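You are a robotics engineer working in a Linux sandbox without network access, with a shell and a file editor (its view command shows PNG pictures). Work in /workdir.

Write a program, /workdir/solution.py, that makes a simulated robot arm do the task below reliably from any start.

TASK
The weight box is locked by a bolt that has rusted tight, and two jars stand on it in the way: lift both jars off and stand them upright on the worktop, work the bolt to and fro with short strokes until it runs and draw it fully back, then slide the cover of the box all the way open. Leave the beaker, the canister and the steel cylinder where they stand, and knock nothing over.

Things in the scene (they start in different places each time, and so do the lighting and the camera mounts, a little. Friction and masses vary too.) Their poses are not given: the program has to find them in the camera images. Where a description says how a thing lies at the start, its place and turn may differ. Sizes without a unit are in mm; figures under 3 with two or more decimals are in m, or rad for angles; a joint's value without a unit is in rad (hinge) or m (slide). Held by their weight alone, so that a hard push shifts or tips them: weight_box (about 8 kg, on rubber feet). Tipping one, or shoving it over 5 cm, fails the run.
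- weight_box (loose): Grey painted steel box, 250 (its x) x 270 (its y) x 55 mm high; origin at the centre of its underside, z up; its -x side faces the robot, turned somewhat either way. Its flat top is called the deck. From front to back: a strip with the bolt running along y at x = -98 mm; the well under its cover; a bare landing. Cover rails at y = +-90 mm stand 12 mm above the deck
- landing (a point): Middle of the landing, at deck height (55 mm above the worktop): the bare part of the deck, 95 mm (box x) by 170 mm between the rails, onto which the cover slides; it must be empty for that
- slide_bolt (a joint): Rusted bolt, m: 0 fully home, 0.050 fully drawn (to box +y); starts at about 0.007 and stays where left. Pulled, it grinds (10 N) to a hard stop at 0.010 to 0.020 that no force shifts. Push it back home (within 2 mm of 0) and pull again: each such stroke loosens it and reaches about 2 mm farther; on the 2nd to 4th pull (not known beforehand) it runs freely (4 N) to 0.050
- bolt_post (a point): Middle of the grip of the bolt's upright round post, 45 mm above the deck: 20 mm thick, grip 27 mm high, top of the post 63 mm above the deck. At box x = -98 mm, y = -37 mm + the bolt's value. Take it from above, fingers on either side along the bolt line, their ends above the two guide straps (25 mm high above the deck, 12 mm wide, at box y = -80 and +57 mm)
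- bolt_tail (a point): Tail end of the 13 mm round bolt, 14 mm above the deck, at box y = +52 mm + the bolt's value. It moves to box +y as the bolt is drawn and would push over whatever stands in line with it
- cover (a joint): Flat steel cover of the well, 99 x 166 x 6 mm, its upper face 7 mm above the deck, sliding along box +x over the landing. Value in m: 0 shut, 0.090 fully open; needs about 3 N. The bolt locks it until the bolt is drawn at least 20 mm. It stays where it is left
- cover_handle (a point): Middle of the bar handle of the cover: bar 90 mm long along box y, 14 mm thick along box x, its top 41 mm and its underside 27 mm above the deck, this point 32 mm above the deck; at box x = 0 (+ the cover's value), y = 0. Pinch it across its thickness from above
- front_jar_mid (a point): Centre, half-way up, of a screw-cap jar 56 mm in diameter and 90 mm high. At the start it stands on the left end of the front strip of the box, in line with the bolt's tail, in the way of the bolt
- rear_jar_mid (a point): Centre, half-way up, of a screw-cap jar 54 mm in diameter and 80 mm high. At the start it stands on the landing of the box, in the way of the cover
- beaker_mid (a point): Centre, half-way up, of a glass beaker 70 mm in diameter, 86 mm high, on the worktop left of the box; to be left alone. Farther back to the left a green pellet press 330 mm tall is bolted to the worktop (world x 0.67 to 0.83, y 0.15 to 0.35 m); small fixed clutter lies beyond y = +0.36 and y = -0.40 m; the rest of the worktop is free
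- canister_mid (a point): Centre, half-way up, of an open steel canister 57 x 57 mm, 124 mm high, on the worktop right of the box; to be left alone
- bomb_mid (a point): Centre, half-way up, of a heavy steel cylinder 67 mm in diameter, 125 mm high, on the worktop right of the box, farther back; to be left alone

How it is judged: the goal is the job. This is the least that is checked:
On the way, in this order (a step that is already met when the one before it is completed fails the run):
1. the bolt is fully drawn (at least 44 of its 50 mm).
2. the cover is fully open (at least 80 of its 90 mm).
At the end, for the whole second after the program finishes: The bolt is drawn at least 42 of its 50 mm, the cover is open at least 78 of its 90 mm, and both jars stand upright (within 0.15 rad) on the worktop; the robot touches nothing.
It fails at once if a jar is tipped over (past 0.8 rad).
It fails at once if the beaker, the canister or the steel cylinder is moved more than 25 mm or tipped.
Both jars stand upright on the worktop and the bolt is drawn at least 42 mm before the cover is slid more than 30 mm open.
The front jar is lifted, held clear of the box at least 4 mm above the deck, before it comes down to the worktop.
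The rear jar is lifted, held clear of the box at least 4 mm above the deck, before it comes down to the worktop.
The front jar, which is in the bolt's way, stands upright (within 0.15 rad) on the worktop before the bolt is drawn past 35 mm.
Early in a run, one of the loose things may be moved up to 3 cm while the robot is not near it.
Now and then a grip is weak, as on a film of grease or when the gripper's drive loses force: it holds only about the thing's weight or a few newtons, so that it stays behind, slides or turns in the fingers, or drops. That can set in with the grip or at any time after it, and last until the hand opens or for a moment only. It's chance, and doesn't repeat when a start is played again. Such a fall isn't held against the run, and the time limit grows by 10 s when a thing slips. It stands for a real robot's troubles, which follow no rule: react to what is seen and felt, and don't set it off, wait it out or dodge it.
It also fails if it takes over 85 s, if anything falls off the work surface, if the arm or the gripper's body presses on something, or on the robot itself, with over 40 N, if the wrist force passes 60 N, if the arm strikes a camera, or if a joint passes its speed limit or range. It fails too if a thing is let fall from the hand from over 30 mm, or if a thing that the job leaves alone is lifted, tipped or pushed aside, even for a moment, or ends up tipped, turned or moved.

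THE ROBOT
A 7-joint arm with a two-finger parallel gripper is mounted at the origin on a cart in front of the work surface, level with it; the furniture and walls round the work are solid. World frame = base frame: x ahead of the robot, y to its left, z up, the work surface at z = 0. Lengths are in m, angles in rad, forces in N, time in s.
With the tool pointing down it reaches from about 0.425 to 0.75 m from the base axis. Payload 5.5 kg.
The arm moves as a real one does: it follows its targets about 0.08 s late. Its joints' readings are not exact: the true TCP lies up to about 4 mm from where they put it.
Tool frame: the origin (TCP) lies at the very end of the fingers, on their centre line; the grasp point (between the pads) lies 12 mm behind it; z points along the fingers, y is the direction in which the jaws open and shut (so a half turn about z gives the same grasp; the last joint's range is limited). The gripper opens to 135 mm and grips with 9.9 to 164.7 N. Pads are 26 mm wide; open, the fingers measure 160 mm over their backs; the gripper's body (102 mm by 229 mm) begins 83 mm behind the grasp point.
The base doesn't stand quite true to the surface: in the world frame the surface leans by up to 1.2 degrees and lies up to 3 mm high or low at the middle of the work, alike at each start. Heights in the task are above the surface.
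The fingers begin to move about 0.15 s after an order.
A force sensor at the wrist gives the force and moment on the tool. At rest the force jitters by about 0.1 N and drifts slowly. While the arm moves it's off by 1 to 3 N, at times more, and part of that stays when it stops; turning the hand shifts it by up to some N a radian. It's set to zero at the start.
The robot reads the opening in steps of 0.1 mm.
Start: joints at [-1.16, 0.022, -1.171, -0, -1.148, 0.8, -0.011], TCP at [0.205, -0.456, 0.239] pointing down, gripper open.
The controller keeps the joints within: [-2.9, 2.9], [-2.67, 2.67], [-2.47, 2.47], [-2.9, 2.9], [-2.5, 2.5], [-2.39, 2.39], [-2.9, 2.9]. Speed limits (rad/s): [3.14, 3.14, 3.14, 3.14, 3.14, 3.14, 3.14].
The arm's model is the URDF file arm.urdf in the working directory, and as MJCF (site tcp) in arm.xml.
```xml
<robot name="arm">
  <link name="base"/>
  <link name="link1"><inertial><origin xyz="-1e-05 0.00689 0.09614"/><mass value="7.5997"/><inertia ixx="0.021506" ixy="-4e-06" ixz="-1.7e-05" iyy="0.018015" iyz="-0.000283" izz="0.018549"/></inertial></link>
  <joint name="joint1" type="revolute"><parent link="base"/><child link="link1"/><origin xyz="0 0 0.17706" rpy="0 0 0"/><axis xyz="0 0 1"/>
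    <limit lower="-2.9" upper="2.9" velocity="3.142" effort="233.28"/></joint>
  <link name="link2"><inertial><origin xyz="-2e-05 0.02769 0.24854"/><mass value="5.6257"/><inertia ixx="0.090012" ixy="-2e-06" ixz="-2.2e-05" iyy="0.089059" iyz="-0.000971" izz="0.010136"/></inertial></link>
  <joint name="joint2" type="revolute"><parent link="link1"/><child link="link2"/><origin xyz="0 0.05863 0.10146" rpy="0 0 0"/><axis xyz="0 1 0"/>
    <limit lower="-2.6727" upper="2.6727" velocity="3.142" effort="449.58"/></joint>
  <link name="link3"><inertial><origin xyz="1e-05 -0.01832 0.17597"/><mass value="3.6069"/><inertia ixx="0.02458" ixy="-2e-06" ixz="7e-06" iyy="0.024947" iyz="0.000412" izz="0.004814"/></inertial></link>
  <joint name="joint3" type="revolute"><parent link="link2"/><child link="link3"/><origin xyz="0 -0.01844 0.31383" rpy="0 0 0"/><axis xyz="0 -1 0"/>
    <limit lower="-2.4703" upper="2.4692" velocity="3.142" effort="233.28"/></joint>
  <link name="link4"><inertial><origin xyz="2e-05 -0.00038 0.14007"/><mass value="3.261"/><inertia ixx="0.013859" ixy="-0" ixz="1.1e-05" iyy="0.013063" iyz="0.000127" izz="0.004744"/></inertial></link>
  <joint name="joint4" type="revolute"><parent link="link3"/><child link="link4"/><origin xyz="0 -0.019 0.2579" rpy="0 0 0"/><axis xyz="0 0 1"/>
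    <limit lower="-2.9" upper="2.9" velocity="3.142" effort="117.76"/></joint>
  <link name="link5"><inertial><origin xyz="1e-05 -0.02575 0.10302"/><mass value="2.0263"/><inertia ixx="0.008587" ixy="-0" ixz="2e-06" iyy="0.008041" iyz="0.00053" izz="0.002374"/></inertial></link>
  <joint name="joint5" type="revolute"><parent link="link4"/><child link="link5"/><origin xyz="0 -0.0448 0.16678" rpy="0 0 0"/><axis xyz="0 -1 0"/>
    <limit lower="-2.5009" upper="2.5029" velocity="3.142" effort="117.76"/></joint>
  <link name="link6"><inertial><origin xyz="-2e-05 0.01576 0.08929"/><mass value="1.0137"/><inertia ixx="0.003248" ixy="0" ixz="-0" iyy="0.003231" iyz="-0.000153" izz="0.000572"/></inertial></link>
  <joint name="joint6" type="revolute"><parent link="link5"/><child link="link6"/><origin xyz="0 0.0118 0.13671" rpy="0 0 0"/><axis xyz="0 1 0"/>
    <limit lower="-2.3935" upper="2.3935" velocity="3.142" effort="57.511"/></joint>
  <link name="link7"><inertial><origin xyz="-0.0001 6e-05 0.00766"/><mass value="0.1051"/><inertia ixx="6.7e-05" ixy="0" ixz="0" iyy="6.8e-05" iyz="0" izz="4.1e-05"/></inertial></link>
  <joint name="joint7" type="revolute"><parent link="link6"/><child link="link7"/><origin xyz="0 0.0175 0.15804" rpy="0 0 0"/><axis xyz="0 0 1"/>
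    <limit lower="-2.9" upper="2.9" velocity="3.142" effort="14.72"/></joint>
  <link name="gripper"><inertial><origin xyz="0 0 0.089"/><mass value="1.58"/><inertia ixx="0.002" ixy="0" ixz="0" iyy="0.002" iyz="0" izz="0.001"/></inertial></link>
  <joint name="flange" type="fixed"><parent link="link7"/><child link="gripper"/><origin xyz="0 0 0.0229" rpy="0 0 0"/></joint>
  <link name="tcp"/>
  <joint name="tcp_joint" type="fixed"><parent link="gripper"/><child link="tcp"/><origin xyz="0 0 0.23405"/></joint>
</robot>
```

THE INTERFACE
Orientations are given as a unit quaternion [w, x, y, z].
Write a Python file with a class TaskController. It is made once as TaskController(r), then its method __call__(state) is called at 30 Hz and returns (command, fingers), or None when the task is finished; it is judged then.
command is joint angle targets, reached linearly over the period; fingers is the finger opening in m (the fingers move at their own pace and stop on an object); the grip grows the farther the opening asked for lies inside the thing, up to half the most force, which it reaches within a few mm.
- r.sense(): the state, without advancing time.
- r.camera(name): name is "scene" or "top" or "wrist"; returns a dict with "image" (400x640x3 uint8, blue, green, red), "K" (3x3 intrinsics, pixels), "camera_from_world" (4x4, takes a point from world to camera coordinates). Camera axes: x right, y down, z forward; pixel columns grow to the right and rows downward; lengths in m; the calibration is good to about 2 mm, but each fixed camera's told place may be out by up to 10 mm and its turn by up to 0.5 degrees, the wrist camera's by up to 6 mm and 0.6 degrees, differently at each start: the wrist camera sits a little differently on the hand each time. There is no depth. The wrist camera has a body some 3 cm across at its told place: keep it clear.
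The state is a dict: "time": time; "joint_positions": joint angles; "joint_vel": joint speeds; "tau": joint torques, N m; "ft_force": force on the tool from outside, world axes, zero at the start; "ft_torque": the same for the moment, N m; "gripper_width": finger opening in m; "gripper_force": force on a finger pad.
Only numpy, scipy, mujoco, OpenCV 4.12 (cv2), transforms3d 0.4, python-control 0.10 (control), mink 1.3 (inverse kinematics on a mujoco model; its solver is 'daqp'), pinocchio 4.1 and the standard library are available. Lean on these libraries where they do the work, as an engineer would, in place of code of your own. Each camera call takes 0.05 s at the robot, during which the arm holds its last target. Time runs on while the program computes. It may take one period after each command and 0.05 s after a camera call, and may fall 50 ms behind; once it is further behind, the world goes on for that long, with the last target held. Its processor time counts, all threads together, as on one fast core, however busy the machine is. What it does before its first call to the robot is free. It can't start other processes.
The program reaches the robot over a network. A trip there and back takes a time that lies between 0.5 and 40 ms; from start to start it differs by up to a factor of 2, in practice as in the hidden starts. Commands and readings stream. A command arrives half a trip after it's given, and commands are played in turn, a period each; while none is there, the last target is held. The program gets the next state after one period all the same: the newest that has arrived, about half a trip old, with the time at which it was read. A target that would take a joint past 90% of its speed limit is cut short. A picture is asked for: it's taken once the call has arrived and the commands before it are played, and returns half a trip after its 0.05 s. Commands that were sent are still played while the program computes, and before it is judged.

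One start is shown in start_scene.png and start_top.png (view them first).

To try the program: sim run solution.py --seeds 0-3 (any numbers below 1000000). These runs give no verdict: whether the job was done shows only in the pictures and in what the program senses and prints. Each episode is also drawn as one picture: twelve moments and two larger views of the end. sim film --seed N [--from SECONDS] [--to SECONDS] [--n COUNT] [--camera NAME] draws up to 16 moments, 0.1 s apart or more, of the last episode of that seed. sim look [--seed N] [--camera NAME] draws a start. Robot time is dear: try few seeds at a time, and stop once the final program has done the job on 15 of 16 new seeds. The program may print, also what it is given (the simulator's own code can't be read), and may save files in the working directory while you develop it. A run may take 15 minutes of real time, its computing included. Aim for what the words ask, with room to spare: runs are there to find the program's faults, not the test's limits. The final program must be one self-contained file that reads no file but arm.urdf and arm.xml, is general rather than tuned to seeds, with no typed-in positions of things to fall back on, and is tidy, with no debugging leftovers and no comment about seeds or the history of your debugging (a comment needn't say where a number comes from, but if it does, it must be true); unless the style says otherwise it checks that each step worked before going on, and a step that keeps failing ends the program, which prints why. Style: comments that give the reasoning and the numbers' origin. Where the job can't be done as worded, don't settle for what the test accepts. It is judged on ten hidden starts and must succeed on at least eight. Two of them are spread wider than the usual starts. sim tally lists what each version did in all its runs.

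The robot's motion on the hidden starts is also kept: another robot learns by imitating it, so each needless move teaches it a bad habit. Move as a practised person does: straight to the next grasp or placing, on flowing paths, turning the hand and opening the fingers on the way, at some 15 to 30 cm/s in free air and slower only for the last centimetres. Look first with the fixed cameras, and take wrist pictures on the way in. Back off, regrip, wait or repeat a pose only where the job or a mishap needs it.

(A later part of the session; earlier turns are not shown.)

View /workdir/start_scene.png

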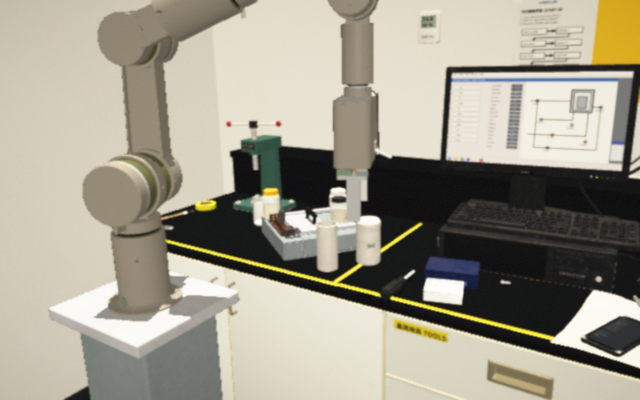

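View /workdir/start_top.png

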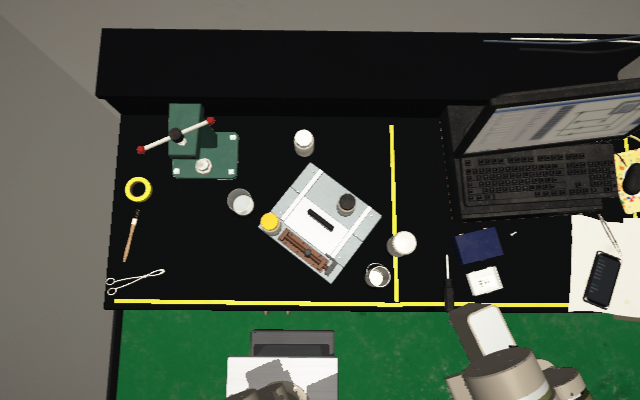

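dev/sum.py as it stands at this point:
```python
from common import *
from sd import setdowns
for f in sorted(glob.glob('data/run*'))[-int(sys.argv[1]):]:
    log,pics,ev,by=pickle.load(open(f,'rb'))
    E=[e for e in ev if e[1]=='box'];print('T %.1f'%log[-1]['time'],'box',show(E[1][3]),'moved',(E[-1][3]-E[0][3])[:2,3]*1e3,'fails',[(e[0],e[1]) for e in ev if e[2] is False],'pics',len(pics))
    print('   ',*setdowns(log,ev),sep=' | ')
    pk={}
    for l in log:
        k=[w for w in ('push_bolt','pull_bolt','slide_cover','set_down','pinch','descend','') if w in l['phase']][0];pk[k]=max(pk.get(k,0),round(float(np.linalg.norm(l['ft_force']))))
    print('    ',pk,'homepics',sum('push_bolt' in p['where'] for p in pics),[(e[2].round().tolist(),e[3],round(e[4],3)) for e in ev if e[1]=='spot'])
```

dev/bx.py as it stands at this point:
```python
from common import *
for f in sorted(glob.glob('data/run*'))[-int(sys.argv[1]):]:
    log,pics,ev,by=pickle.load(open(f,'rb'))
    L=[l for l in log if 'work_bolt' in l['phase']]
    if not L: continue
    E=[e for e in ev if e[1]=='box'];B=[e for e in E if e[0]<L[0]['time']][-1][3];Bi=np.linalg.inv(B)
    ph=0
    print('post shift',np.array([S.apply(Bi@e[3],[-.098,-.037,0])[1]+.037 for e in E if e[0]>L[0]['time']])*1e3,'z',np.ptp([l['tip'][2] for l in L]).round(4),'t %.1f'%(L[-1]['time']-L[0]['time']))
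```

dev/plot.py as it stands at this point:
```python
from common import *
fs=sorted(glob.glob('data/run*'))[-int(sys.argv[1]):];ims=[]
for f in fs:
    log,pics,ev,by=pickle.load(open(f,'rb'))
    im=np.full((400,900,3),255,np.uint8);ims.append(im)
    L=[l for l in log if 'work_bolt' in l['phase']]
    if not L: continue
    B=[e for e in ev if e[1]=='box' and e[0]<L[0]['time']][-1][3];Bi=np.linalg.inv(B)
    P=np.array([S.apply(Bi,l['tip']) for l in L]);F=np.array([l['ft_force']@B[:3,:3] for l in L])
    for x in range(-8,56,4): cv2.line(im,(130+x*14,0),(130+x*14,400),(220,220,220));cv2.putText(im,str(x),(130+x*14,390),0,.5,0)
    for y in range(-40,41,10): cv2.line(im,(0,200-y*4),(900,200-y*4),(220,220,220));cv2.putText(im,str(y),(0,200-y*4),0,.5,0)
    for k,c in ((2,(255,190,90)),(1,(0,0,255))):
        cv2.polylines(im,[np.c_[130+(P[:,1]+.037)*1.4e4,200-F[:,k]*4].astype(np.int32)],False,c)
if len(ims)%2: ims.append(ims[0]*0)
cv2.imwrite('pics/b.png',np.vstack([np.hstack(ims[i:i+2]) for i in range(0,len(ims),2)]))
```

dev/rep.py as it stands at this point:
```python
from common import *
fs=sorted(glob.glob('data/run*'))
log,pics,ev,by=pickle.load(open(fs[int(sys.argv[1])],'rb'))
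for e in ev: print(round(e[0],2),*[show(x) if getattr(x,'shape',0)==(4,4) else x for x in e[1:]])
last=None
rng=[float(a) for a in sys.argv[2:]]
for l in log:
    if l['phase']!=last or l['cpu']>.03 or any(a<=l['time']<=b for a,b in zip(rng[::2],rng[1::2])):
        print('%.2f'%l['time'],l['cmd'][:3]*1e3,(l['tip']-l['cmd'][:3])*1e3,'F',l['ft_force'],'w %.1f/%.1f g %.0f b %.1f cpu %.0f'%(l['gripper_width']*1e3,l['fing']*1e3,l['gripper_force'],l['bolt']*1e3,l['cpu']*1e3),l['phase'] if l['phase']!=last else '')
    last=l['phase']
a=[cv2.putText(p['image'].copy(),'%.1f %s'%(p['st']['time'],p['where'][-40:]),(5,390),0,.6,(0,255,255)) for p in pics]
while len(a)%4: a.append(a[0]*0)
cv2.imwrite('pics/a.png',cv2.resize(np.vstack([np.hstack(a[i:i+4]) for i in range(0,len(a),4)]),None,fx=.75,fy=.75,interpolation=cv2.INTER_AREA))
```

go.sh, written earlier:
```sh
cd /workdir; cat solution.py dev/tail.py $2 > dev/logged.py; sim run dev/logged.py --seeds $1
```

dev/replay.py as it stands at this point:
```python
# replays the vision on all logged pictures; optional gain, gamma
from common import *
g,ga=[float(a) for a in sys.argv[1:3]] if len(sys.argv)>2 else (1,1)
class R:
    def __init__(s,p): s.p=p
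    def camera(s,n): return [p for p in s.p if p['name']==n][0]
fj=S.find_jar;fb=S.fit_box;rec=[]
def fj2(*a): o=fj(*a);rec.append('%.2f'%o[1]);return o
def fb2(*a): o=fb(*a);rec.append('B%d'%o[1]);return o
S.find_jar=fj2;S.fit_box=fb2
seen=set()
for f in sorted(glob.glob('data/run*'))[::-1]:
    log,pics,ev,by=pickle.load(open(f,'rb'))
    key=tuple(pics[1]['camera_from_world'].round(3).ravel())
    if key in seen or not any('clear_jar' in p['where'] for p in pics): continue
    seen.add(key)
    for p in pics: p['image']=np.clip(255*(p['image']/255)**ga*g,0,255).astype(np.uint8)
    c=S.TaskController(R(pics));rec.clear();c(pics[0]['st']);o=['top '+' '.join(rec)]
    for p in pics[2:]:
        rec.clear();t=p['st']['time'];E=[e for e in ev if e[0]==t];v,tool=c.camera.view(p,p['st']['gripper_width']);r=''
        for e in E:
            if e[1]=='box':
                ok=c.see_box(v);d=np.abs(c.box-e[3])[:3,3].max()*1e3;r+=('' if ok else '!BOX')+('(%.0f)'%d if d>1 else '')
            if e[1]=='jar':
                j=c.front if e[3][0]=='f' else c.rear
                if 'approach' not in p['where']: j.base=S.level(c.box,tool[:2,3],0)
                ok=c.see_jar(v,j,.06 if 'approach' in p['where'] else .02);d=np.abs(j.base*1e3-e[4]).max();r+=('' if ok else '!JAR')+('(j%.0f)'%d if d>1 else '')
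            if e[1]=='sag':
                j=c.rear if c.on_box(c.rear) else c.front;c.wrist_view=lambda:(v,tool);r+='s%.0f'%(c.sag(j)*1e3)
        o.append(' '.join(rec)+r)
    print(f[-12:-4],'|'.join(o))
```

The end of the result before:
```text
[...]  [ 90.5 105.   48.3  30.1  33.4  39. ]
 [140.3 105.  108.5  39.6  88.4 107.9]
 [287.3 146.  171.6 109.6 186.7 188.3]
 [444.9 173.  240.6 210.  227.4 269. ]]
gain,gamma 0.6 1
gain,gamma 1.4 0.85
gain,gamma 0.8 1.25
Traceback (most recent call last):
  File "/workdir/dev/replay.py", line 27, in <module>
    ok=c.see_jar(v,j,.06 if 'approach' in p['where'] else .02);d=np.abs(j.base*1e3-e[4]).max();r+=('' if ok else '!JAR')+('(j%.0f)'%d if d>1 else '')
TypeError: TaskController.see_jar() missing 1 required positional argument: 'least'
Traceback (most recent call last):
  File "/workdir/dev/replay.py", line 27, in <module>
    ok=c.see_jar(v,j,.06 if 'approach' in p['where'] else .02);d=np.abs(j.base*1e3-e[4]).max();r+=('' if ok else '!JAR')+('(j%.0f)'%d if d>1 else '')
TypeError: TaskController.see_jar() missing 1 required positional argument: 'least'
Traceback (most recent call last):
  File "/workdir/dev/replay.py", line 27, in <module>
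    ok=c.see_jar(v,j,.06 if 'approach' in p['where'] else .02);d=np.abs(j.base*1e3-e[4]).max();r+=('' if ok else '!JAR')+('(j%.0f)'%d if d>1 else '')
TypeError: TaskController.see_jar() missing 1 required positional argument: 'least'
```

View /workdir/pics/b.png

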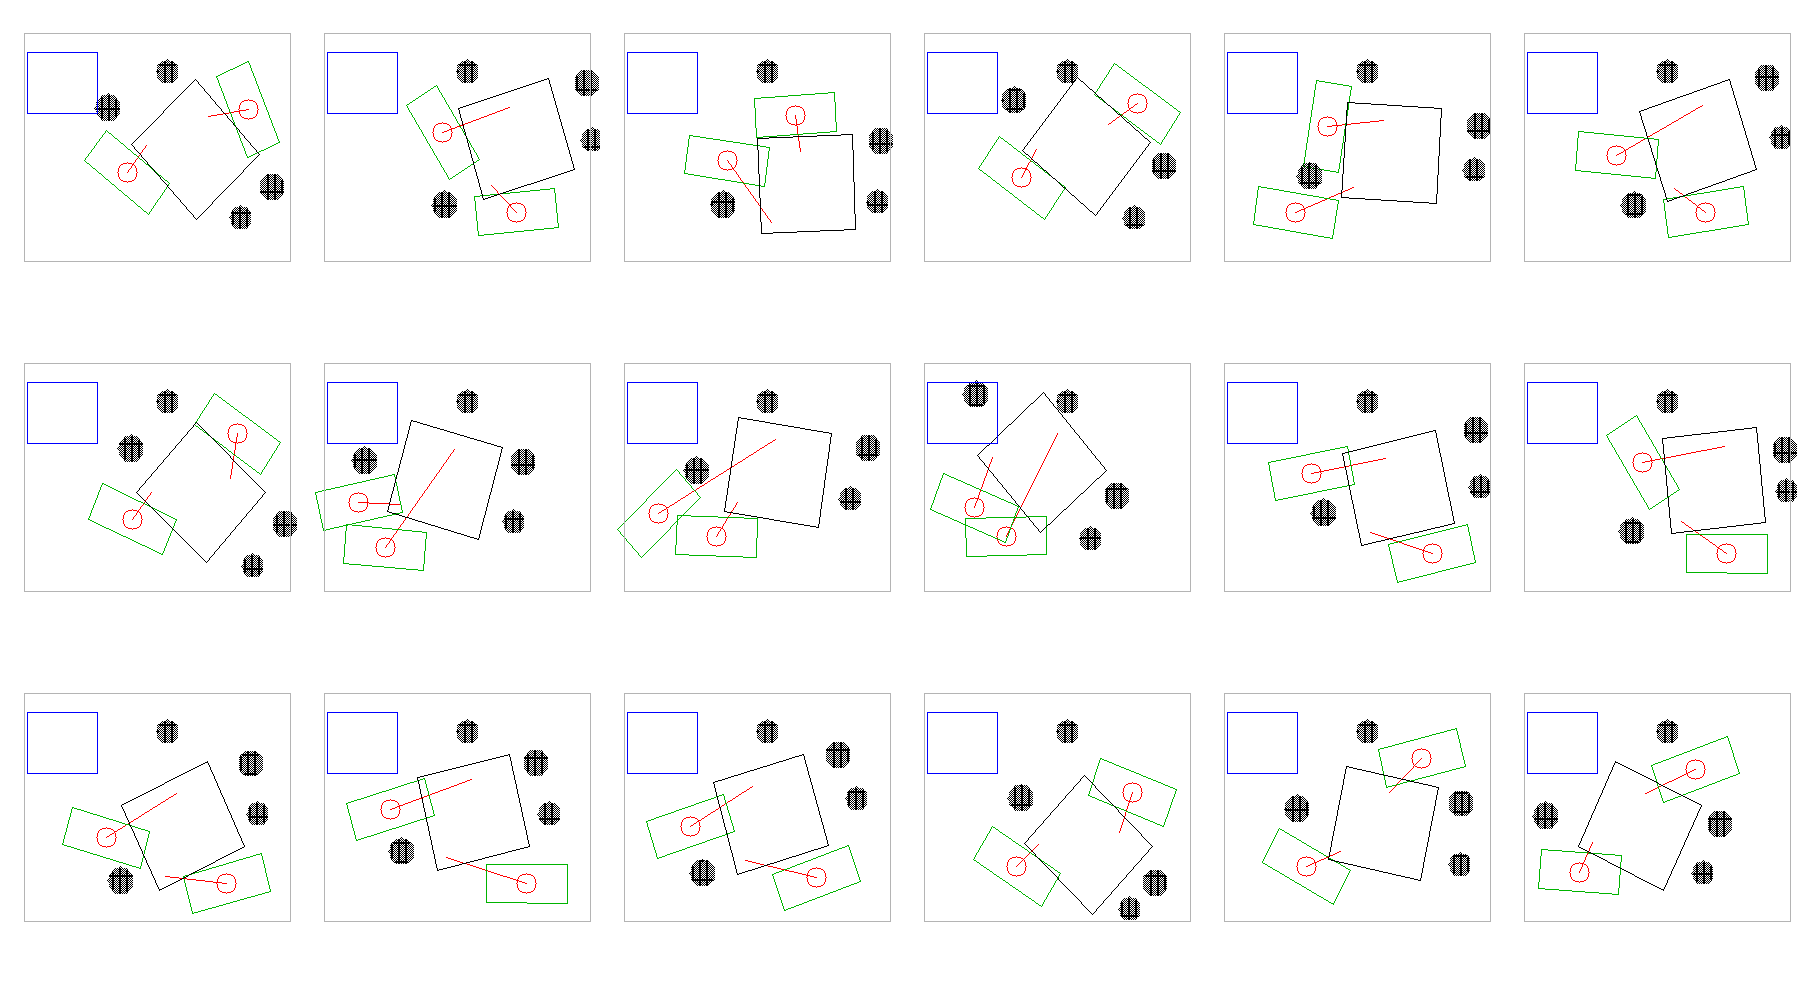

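```bash
cd /workdir; sed -i "s/c.see_jar(v,j,.06 if 'approach' in p\['where'\] else .02)/c.see_jar(v,j,*((.06,.4) if 'approach' in p['where'] else (.02,.3)))/" dev/replay.py; for a in "0.6 1" "1.4 0.85" "0.8 1.25"; do echo gain,gamma $a; python dev/replay.py $a | cut -c1-230; done
```

```bash
cd /workdir; bash dev/go.sh 3,100,101,102 | grep -v drawn; python dev/sum.py 4; python dev/bx.py 4
```

```text
gain,gamma 0.6 1
74573123 top B222 1.00 1.00|B212|B156 0.81 0.31|s-0|s1|0.12 0.58|B166 0.83 0.31|s-0|s2|0.04 0.58|B121|B105|B106|B107|B108
58017490 top B217 1.00 0.98|B212|B148 0.88 0.29|s-0|s0|0.04 0.69|B187 0.58 0.31(j2)|s-2|s-1|0.02 0.69|B145|B112|B111|B110|B111|B111
13632185 top B227 1.00 0.98|B206|B138 0.81 0.35|s-0|s1|0.12 0.48(j2)|B28 0.21 0.96!BOX(j1)|B131 0.62 0.33(2)(j1)|s2|s3|0.04 0.56|B124|B108|B109|B109|B108
33673242 top B218 1.00 1.00|B166(2)|B149 0.62 0.31(j1)|B131 0.73 0.27(j1)|B132 0.75 0.29(j1)|B131 0.75 0.29(j1)
73465951 top B228 1.00 0.98|B181|B194 0.83 0.40|s1|s1|0.04 0.60(j2)|B146 0.56 0.33|s-2|s1|0.04 0.60(j1)|B145|B111|B109|B112|B111|B111|B184
23092105 top B273 1.00 0.94|B187|B168 0.77 0.29|s-1|s0|0.04 0.60(j1)|B127 0.67 0.29(5)|s3|s2|0.04 0.58(j1)|B163|B6!BOX|B21!BOX(3)|B20!BOX(6)|B18!BOX(8)|B18!BOX(7)|B178
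09315075 top B265 1.00 1.00|B195|B133 0.67 0.29|s-0|s1|0.04 0.58|B178 0.90 0.31|s3|s2|0.04 0.65|B143
gain,gamma 1.4 0.85
74573123 top B230 0.58 0.81|B195|B137 0.77 0.31|s0|s1|0.10 0.62(j1)|B157 0.83 0.29|s-0|s2|0.04 0.58|B117|B105|B106|B107|B108
stopped at 0.0 s: the box and its jars are not to be made out from the top camera
58017490 top B52 0.00 0.35 B52 0.00 0.35 B52 0.00 0.35 B52 0.00 0.35|B0!BOX(303)|B25 0.00 0.00!BOX(304)!JAR(j357)|s-0|s0|0.04 0.35(j11)|B1 0.00 0.00!BOX(304)!JAR(j301)|s-2|s-0|0.04 0.35(j10)|B0!BOX(303)|B0!BOX(301)|B0!BOX(303)|B0!
13632185 top B256 0.56 0.94|B184|B126 0.81 0.31(1)(j1)|s0|s1|0.08 0.35(j3)|B28 0.23 0.88!BOX(1)|B120 0.58 0.33(2)(j2)|s3|s3|0.04 0.56(j2)|B120(1)|B106|B108|B106|B106
33673242 top B215 1.00 1.00|B141|B146 0.62 0.31|B131 0.75 0.29|B131 0.73 0.31|B131 0.75 0.31
73465951 top B251 0.88 0.98|B174|B184 0.83 0.31|s1|s1|0.10 0.52|B146 0.50 0.33|s-2|s0|0.04 0.60|B145|B104|B106|B106|B107|B106|B178
23092105 top B274 1.00 0.98|B182|B166 0.77 0.31(j1)|s-1|s-0|0.04 0.60|B139 0.67 0.31(1)|s3|s2|0.04 0.60|B160|B105|B106|B106|B104|B105|B171
09315075 top B264 0.96 0.96|B186|B128 0.67 0.31|s-0|s1|0.04 0.60|B158 0.88 0.29|s2|s2|0.04 0.62|B135
gain,gamma 0.8 1.25
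74573123 top B222 1.00 1.00|B216|B156 0.81 0.29|s-1|s2|0.12 0.54|B165 0.83 0.31|s-0|s3|0.08 0.60|B121|B108|B109|B110|B111
58017490 top B261 1.00 0.98|B224|B150 0.88 0.29|s-0|s1|0.04 0.69|B188 0.98 0.31(j1)|s-2|s-0|0.04 0.69|B145|B114|B113|B112|B112|B113
13632185 top B226 1.00 0.98|B206|B144 0.81 0.38|s-0|s1|0.12 0.52(j2)|B28 0.21 0.94!BOX(j1)|B131 0.62 0.33(1)(j1)|s2|s3|0.04 0.56|B126|B109|B109|B110|B109
33673242 top B244 1.00 1.00|B180(3)|B165 0.69 0.29(1)(j1)|B147 0.83 0.29(j1)|B147 0.88 0.29(j1)|B146 0.88 0.29(j1)
73465951 top B226 1.00 0.98|B191|B196 0.83 0.38(j1)|s1|s1|0.04 0.62(j2)|B148 0.58 0.33(1)(j2)|s-1|s1|0.04 0.58(j2)|B146(1)|B114|B114|B114|B114|B114|B198
23092105 top B257 1.00 0.94|B203|B186 0.77 0.29|s-1|s0|0.06 0.60(j2)|B128 0.77 0.31(5)|s3|s2|0.04 0.50(j2)|B172|B112|B112|B112|B112|B112|B196
09315075 top B270 1.00 1.00|B225|B149 0.73 0.29|s-0|s1|0.04 0.73|B193 0.90 0.31|s2|s2|0.04 0.65|B144
```

```text
seed 3: ran (30.43 s)
  peaks (forces smoothed over 0.04 s; joint_speed as a share of its limit): {'wrist_N': 40.68, 'joint_speed': 0.51}
  printed:
    the grip on the front jar failed at 11.8 s
    done at 29.1 s: bolt 50 mm, cover 90 mm
seed 100: ran (27.47 s)
  peaks (forces smoothed over 0.04 s; joint_speed as a share of its limit): {'wrist_N': 45.28, 'joint_speed': 0.47}
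  printed:
    stopped at 26.1 s: the bolt does not come free
seed 101: ran (24.41 s)
  peaks (forces smoothed over 0.04 s; joint_speed as a share of its limit): {'wrist_N': 29.48, 'joint_speed': 0.49}
  printed:
    done at 23.1 s: bolt 50 mm, cover 90 mm
seed 102: ran (27.16 s, 0.05 s of it while the program computed)
  peaks (forces smoothed over 0.04 s; joint_speed as a share of its limit): {'wrist_N': 40.71, 'joint_speed': 0.52}
  printed:
    done at 25.8 s: bolt 50 mm, cover 90 mm
4 run
T 23.1 box [ 556.  -106.6   -5.6    0.1    1.1   22.5] moved [-1.3  0. ] fails [] pics 15
    | r True xy(530,126) dz -0.2 sag [0.3 0.3] w 52.2..52.2 gmin 82 | f True xy(393,-204) dz -0.6 sag [3.2 2.8] w 53.8..53.8 gmin 82
     {'': 32, 'descend': 5, 'set_down': 5, 'pinch': 4, 'slide_cover': 21} homepics 0 [([530.0, 125.0], 178, np.float64(0.105)), ([395.0, -205.0], 183, np.float64(0.108))]
T 25.8 box [ 572.5 -127.5   -5.     0.1    0.5   -8.3] moved [-0.2 -1. ] fails [] pics 16
    | r True xy(498,186) dz -4.2 sag [-0.6  1.2] w 52.2..52.2 gmin 82 | f True xy(439,81) dz -1.3 sag [0.6 3.3] w 54.0..54.0 gmin 82
     {'': 42, 'descend': 4, 'set_down': 4, 'pinch': 4, 'slide_cover': 20} homepics 0 [([500.0, 185.0], 155, np.float64(0.124)), ([440.0, 80.0], 160, np.float64(0.105))]
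T 29.1 box [568.6 -22.6  -7.7   0.2   1.1   0.9] moved [ 0.3 -3.1] fails [] pics 19
    | r True xy(394,-204) dz -2.4 sag [-0.3  0.3] w 51.0..51.0 gmin 82 | f True xy(461,93) dz 50.7 sag [0.3 nan] w 51.0..47.6 gmin 10 | f True xy(379,217) dz -0.4 sag [1.  2.6] w 53.6..53.6 gmin 82
     {'': 43, 'descend': 5, 'set_down': 5, 'pinch': 5, 'slide_cover': 20} homepics 0 [([395.0, -205.0], 168, np.float64(0.153)), ([380.0, 215.0], 180, np.float64(0.114)), ([380.0, 215.0], 180, np.float64(0.114))]
T 26.1 box [ 574.  -137.9   -3.7    0.2    0.6   -0.7] moved [-4.3 -5. ] fails [] pics 22
    | r True xy(650,48) dz -0.7 sag [3.5 3.8] w 51.5..51.5 gmin 82 | f True xy(429,96) dz -1.2 sag [ nan -6.7] w 54.1..54.1 gmin 82
     {'': 50, 'descend': 4, 'set_down': 5, 'pinch': 12} homepics 0 [([650.0, 50.0], 274, np.float64(0.105)), ([425.0, 95.0], 178, np.float64(0.114))]
post shift [-0.5 -0.5 -1.1] z 0.0033 t 3.2
post shift [-0.1 -0.1 -0.1 -1.1] z 0.0024 t 4.3
post shift [ 0.6 -0.6 -4.9 -4.9] z 0.0027 t 4.4
post shift [ 3.   2.   1.5  0.9  0.4 -0.  -0.5 -0.9 -1.3 -1.7] z 0.0051 t 9.7
```

```bash
cd /workdir; python dev/plot.py 4; python dev/rep.py -1 | cut -c1-150 | head -60
```

View /workdir/pics/b.png

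View /workdir/pics/a.png

```text
1.63 box True [ 575.  -136.4   -5.2    0.3    0.2   -0.1]
2.25 box True [ 574.  -137.9   -3.7    0.2    0.6   -0.7]
2.25 jar True rear jar [ 657.9 -140.2   51. ]
3.62 spot [650.  50.] 274 0.10500000000000001
4.09 sag 3.5
5.44 sag 3.8
7.45 jar True rear jar [650.2  48.5  -6. ]
9.03 box True [ 571.1 -140.8   -3.5    0.2    0.6   -1.3]
9.03 jar True front jar [475.7 -35.3  50.7]
10.34 spot [425.  95.] 178 0.11399999999999999
10.84 sag nan
11.58 sag -6.7
13.43 jar True front jar [428.5  95.9  -5.6]
14.9 box True [ 572.3 -141.4   -2.1    0.3    0.7   -0.6]
17.27 box True [ 571.6 -138.    -2.     0.3    0.7   -0.4]
18.25 box True [ 571.3 -138.7   -2.     0.4    0.7   -0.2]
19.23 box True [ 571.2 -139.1   -2.     0.4    0.7   -0.1]
20.21 box True [ 571.1 -139.5   -2.     0.4    0.7   -0. ]
21.19 box True [ 571.  -139.8   -2.     0.4    0.7    0.1]
22.17 box True [ 571.  -140.2   -2.     0.4    0.7    0.1]
23.15 box True [ 570.9 -140.5   -2.     0.5    0.7    0.2]
24.12 box True [ 570.8 -140.8   -2.1    0.5    0.7    0.3]
25.11 box True [ 570.8 -141.1   -2.1    0.5    0.7    0.3]
26.08 box True [ 570.7 -141.4   -2.2    0.5    0.7    0.4]
0.00 [ 204.7 -455.8  237.9] [-0.1 -0.1  0. ] F [0. 0. 0.] w 135.2/86.0 g 0 b 7.0 cpu 155 clear_jar/approach/follow
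1.63 [ 524.3 -244.4  189.3] [-32.6 -20.9   5.4] F [0.8 0.2 0.5] w 86.0/86.0 g 0 b 7.0 cpu 35 
2.25 [ 647.6 -145.4  171.2] [-28.  -20.1   4.9] F [0.7 0.9 0.7] w 86.0/86.0 g 0 b 7.0 cpu 46 clear_jar/descend/follow
3.19 [ 657.9 -140.2   87.2] [ 1.9 -0.8  8.1] F [ 0.7  0.6 -0.5] w 86.0/22.6 g 0 b 7.0 cpu 0 clear_jar/close_on/wait
3.39 [ 657.9 -140.2   87. ] [ 0.7 -0.5  1.3] F [0.6 0.6 0. ] w 84.5/22.6 g 0 b 7.0 cpu 1 clear_jar/close_on
3.62 [ 657.9 -140.2   87.1] [ 0.4 -0.1  0.5] F [ 0.1 -0.1  2.9] w 51.5/22.6 g 82 b 7.0 cpu 22 clear_jar/carry/carry/follow
5.44 [650.2  44.2 134.5] [  2.1 -18.6   3.4] F [-0.2  1.  -1. ] w 51.5/22.6 g 82 b 7.0 cpu 17 clear_jar/carry/carry/set_down/slide
7.18 [650.   50.   29.4] [0.1 0.3 0. ] F [-1.6  2.2  9.2] w 51.5/86.0 g 82 b 7.0 cpu 1 clear_jar/let_go
7.45 [650.   50.   29.5] [ 0.3  0.3 -0.4] F [-0.1  0.9 -0.6] w 62.6/86.0 g 0 b 7.0 cpu 19 clear_jar/back_off/follow
7.87 [649.9  50.   90.3] [ -7.3  -0.2 -47.5] F [-1.2  0.2 -2. ] w 86.0/88.0 g 0 b 7.0 cpu 0 clear_jar/approach/follow
9.03 [487.9 -30.1 170. ] [16.8 11.4 -3. ] F [ 0.  -1.1  1.3] w 87.9/88.0 g 0 b 7.0 cpu 42 clear_jar/descend/follow
9.91 [475.7 -35.3  92.9] [0.5 1.  7.4] F [ 0.1  0.8 -0.9] w 87.9/23.4 g 0 b 7.0 cpu 0 clear_jar/close_on/wait
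10.11 [475.7 -35.3  92.7] [0.3 0.4 1. ] F [0.2 0.  0. ] w 86.6/23.4 g 0 b 7.0 cpu 0 clear_jar/close_on
10.34 [475.7 -35.3  92.8] [0.2 0.1 0.4] F [-0.   0.9  4.2] w 54.1/23.4 g 82 b 7.0 cpu 21 clear_jar/carry/carry/follow
11.58 [428.2  86.8 150. ] [ 11.9 -28.3   3.7] F [ 0.8  0.8 -2.2] w 54.1/23.4 g 82 b 7.0 cpu 18 clear_jar/carry/carry/set_down/slide
13.16 [425.   95.   35.3] [-0.1  0.1  0. ] F [-2.7  1.5 16.6] w 54.1/88.0 g 82 b 7.0 cpu 0 clear_jar/let_go
13.43 [425.   95.   35.4] [ 0.   0.1 -0.3] F [-0.8  0.1 -0.5] w 65.2/88.0 g 0 b 7.0 cpu 19 clear_jar/back_off/follow
13.83 [425.   94.9  97.8] [  0.1   0.3 -44.3] F [ 2.1  0.8 -1.8] w 87.9/46.0 g 0 b 7.0 cpu 0 operate/approach/follow
14.90 [ 471.1 -157.8  155.5] [-4.8 34.6 -0.5] F [0.5 0.6 0.7] w 46.0/46.0 g 0 b 7.0 cpu 39 operate/descend/follow
15.74 [ 474.5 -169.4   87.9] [ 2.4 -0.5  6.9] F [ 0.2  0.5 -0.4] w 46.0/26.0 g 0 b 7.0 cpu 0 operate/pinch/follow
15.84 [ 474.5 -169.4   87.8] [ 1.4 -0.3  2. ] F [ 0.1  0.6 -0.2] w 46.0/26.0 g 0 b 7.0 cpu 0 operate/pinch/wait
15.97 [ 474.5 -169.4   87.8] [ 0.8 -0.2  0.8] F [0.4 0.5 0. ] w 40.5/24.7 g 0 b 7.0 cpu 0 operate/pinch
16.38 [ 474.5 -167.5   87.7] [ 0.3 -1.8  0.4] F [2.  4.6 2.2] w 19.8/19.4 g 4 b 7.0 cpu 1 operate/work_bolt/stroke/slide
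17.24 [ 475.1 -168.9   88.5] [-0.7 -0.  -3.2] F [13.9 44.6 16.6] w 19.8/19.4 g 21 b 7.5 cpu 1 operate/work_bolt
17.27 [ 475.2 -167.6   88.6] [-0.9 -2.2 -3.3] F [12.  42.4 17.7] w 19.8/19.4 g 21 b 7.5 cpu 18 operate/work_bolt/stroke/slide
18.22 [ 475.7 -171.5   88.7] [-1.7 -0.  -3.8] F [11.1 39.8 13.5] w 19.8/19.4 g 20 b 1.9 cpu 1 operate/work_bolt
18.25 [ 475.8 -170.1   88.7] [-1.8 -1.4 -3.8] F [11.2 41.3 13.8] w 19.8/19.4 g 20 b 1.9 cpu 29 operate/work_bolt/stroke/slide
19.20 [ 476.3 -171.8   88.7] [-2.1 -0.  -4. ] F [10.4 40.3 12.4] w 19.8/19.4 g 20 b 2.5 cpu 1 operate/work_bolt
19.23 [ 476.4 -170.5   88.7] [-2.2 -1.5 -4. ] F [ 9.9 39.6 12.3] w 19.8/19.4 g 19 b 2.5 cpu 31 operate/work_bolt/stroke/slide
20.18 [ 476.8 -172.4   88.5] [-2.5 -0.  -4.1] F [ 9.2 39.9 12. ] w 19.8/19.4 g 20 b 2.4 cpu 0 operate/work_bolt
20.21 [ 476.8 -171.1   88.5] [-2.5 -1.5 -4.1] F [ 9.2 40.3 12.2] w 19.8/19.4 g 20 b 2.4 cpu 32 operate/work_bolt/stroke/slide
21.16 [ 477.1 -173.    88.3] [-2.7 -0.  -4.2] F [ 9.1 39.7 11.9] w 19.8/19.4 g 20 b 2.4 cpu 0 operate/work_bolt
21.19 [ 477.2 -171.6   88.3] [-2.8 -1.5 -4.2] F [ 9.  40.8 12.2] w 19.8/19.4 g 20 b 2.4 cpu 30 operate/work_bolt/stroke/slide
22.13 [ 477.4 -173.4   88.1] [-2.8 -0.1 -4.2] F [ 8.8 39.7 12. ] w 19.8/19.4 g 20 b 2.4 cpu 1 operate/work_bolt
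22.17 [ 477.5 -172.1   88.1] [-2.9 -1.5 -4.2] F [ 8.8 41.1 12. ] w 19.8/19.4 g 20 b 2.4 cpu 19 operate/work_bolt/stroke/slide
23.12 [ 477.7 -173.9   87.9] [-2.9 -0.1 -4.2] F [ 8.4 39.6 11.9] w 19.8/19.4 g 20 b 2.4 cpu 0 operate/work_bolt
```

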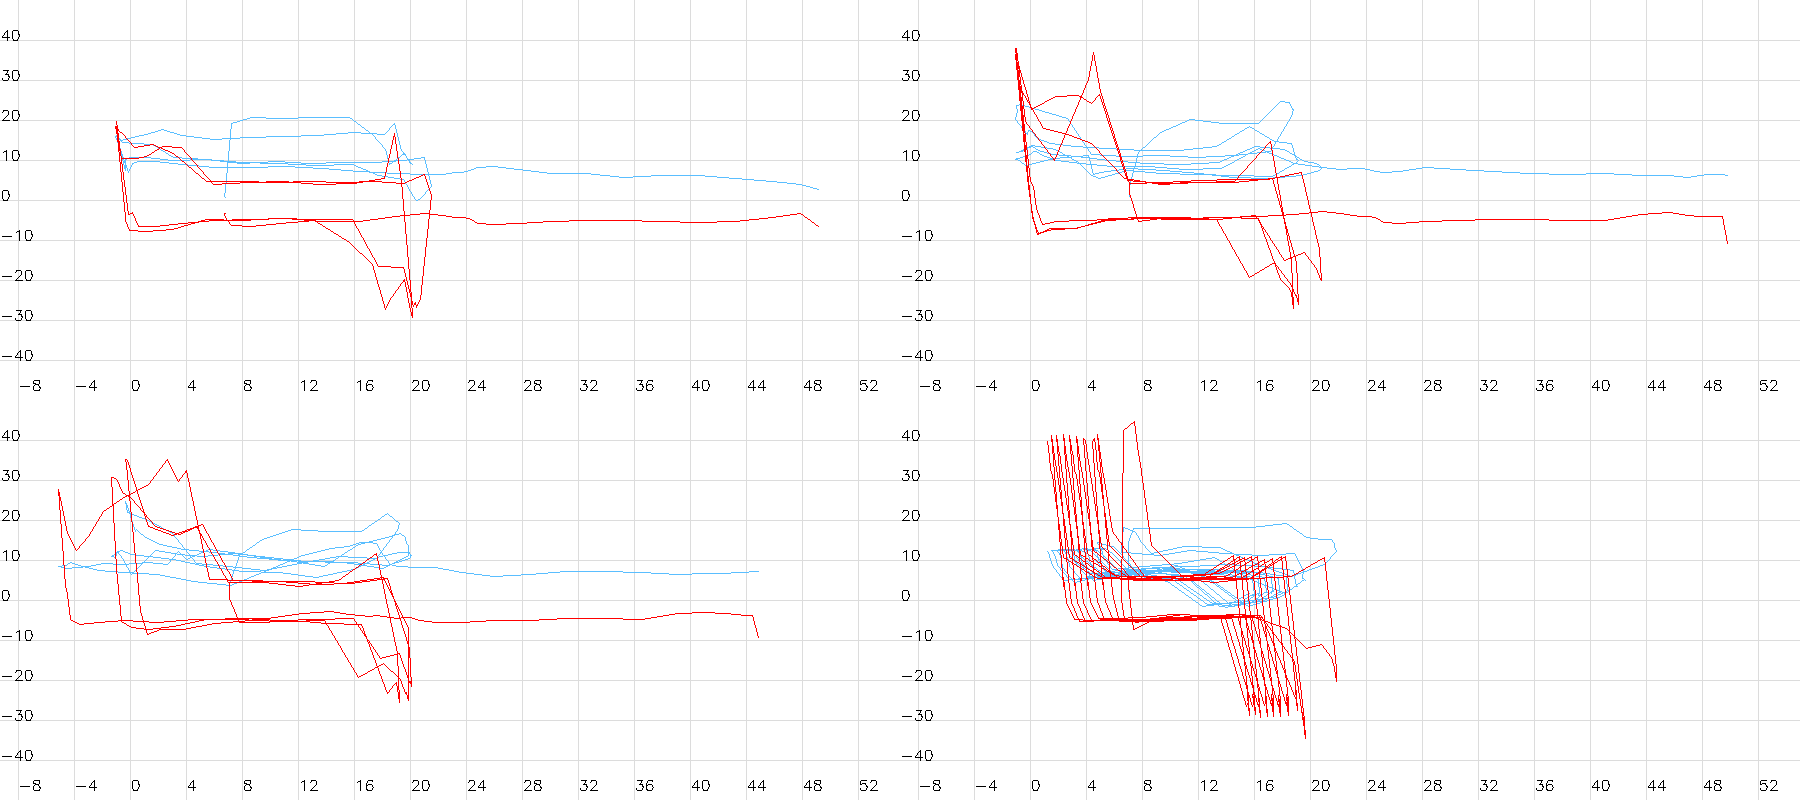

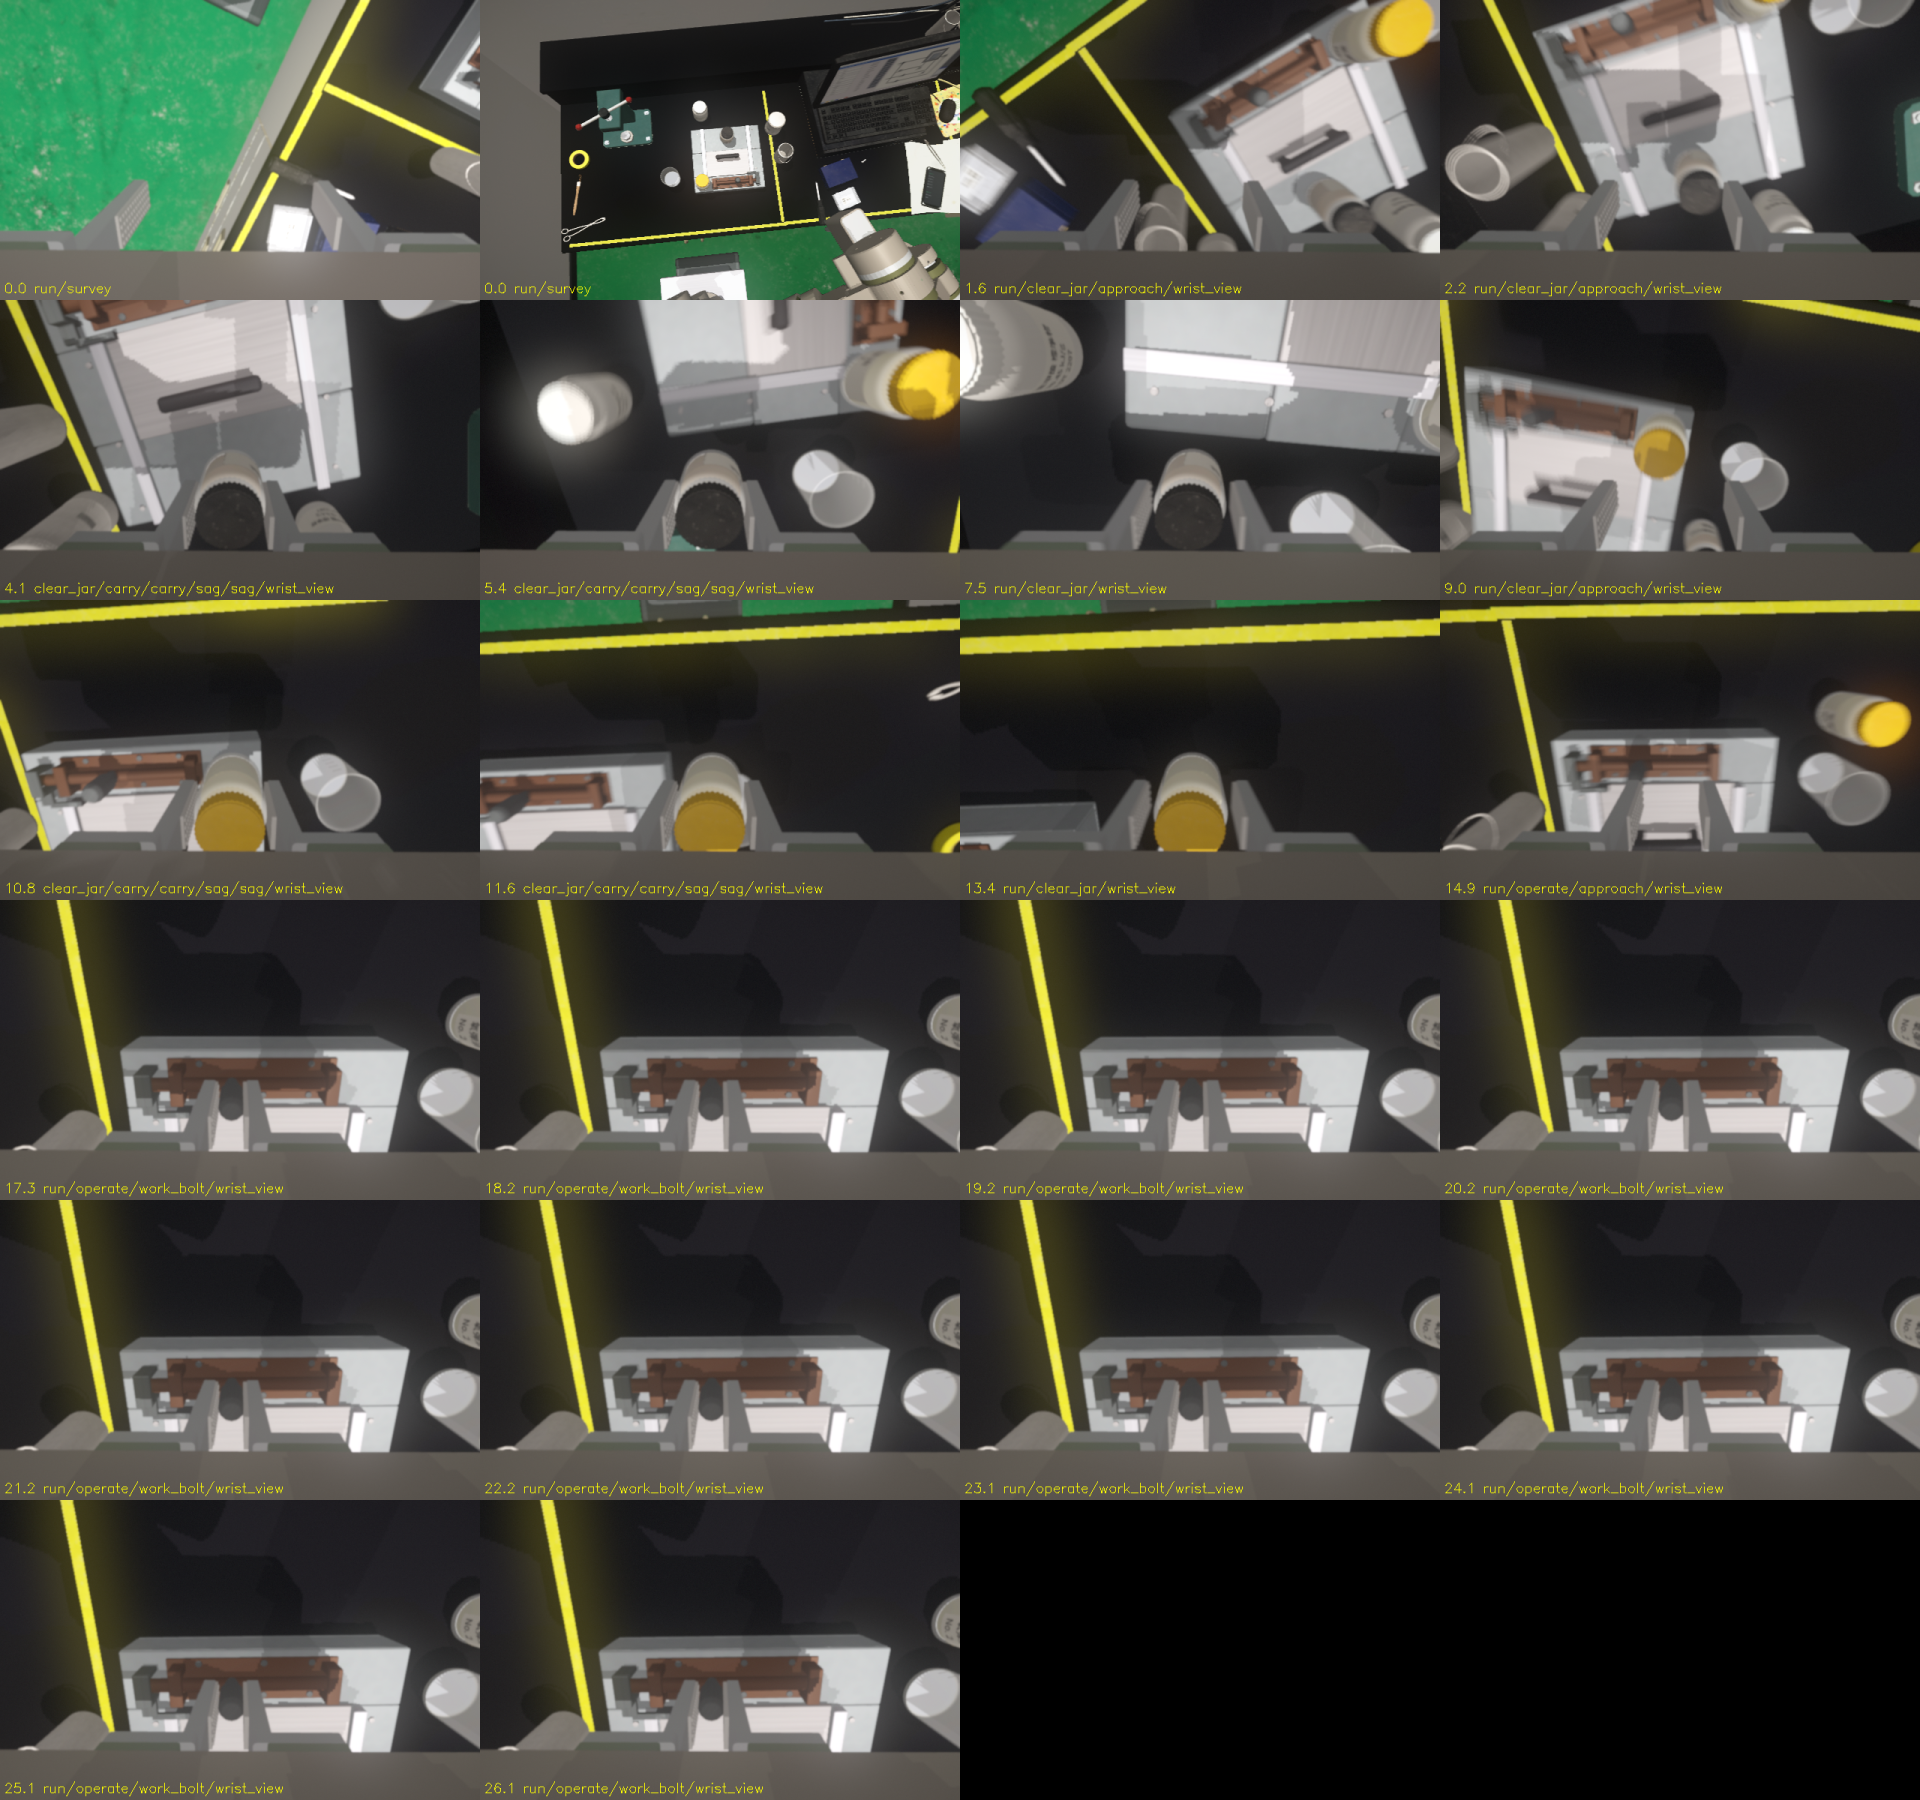

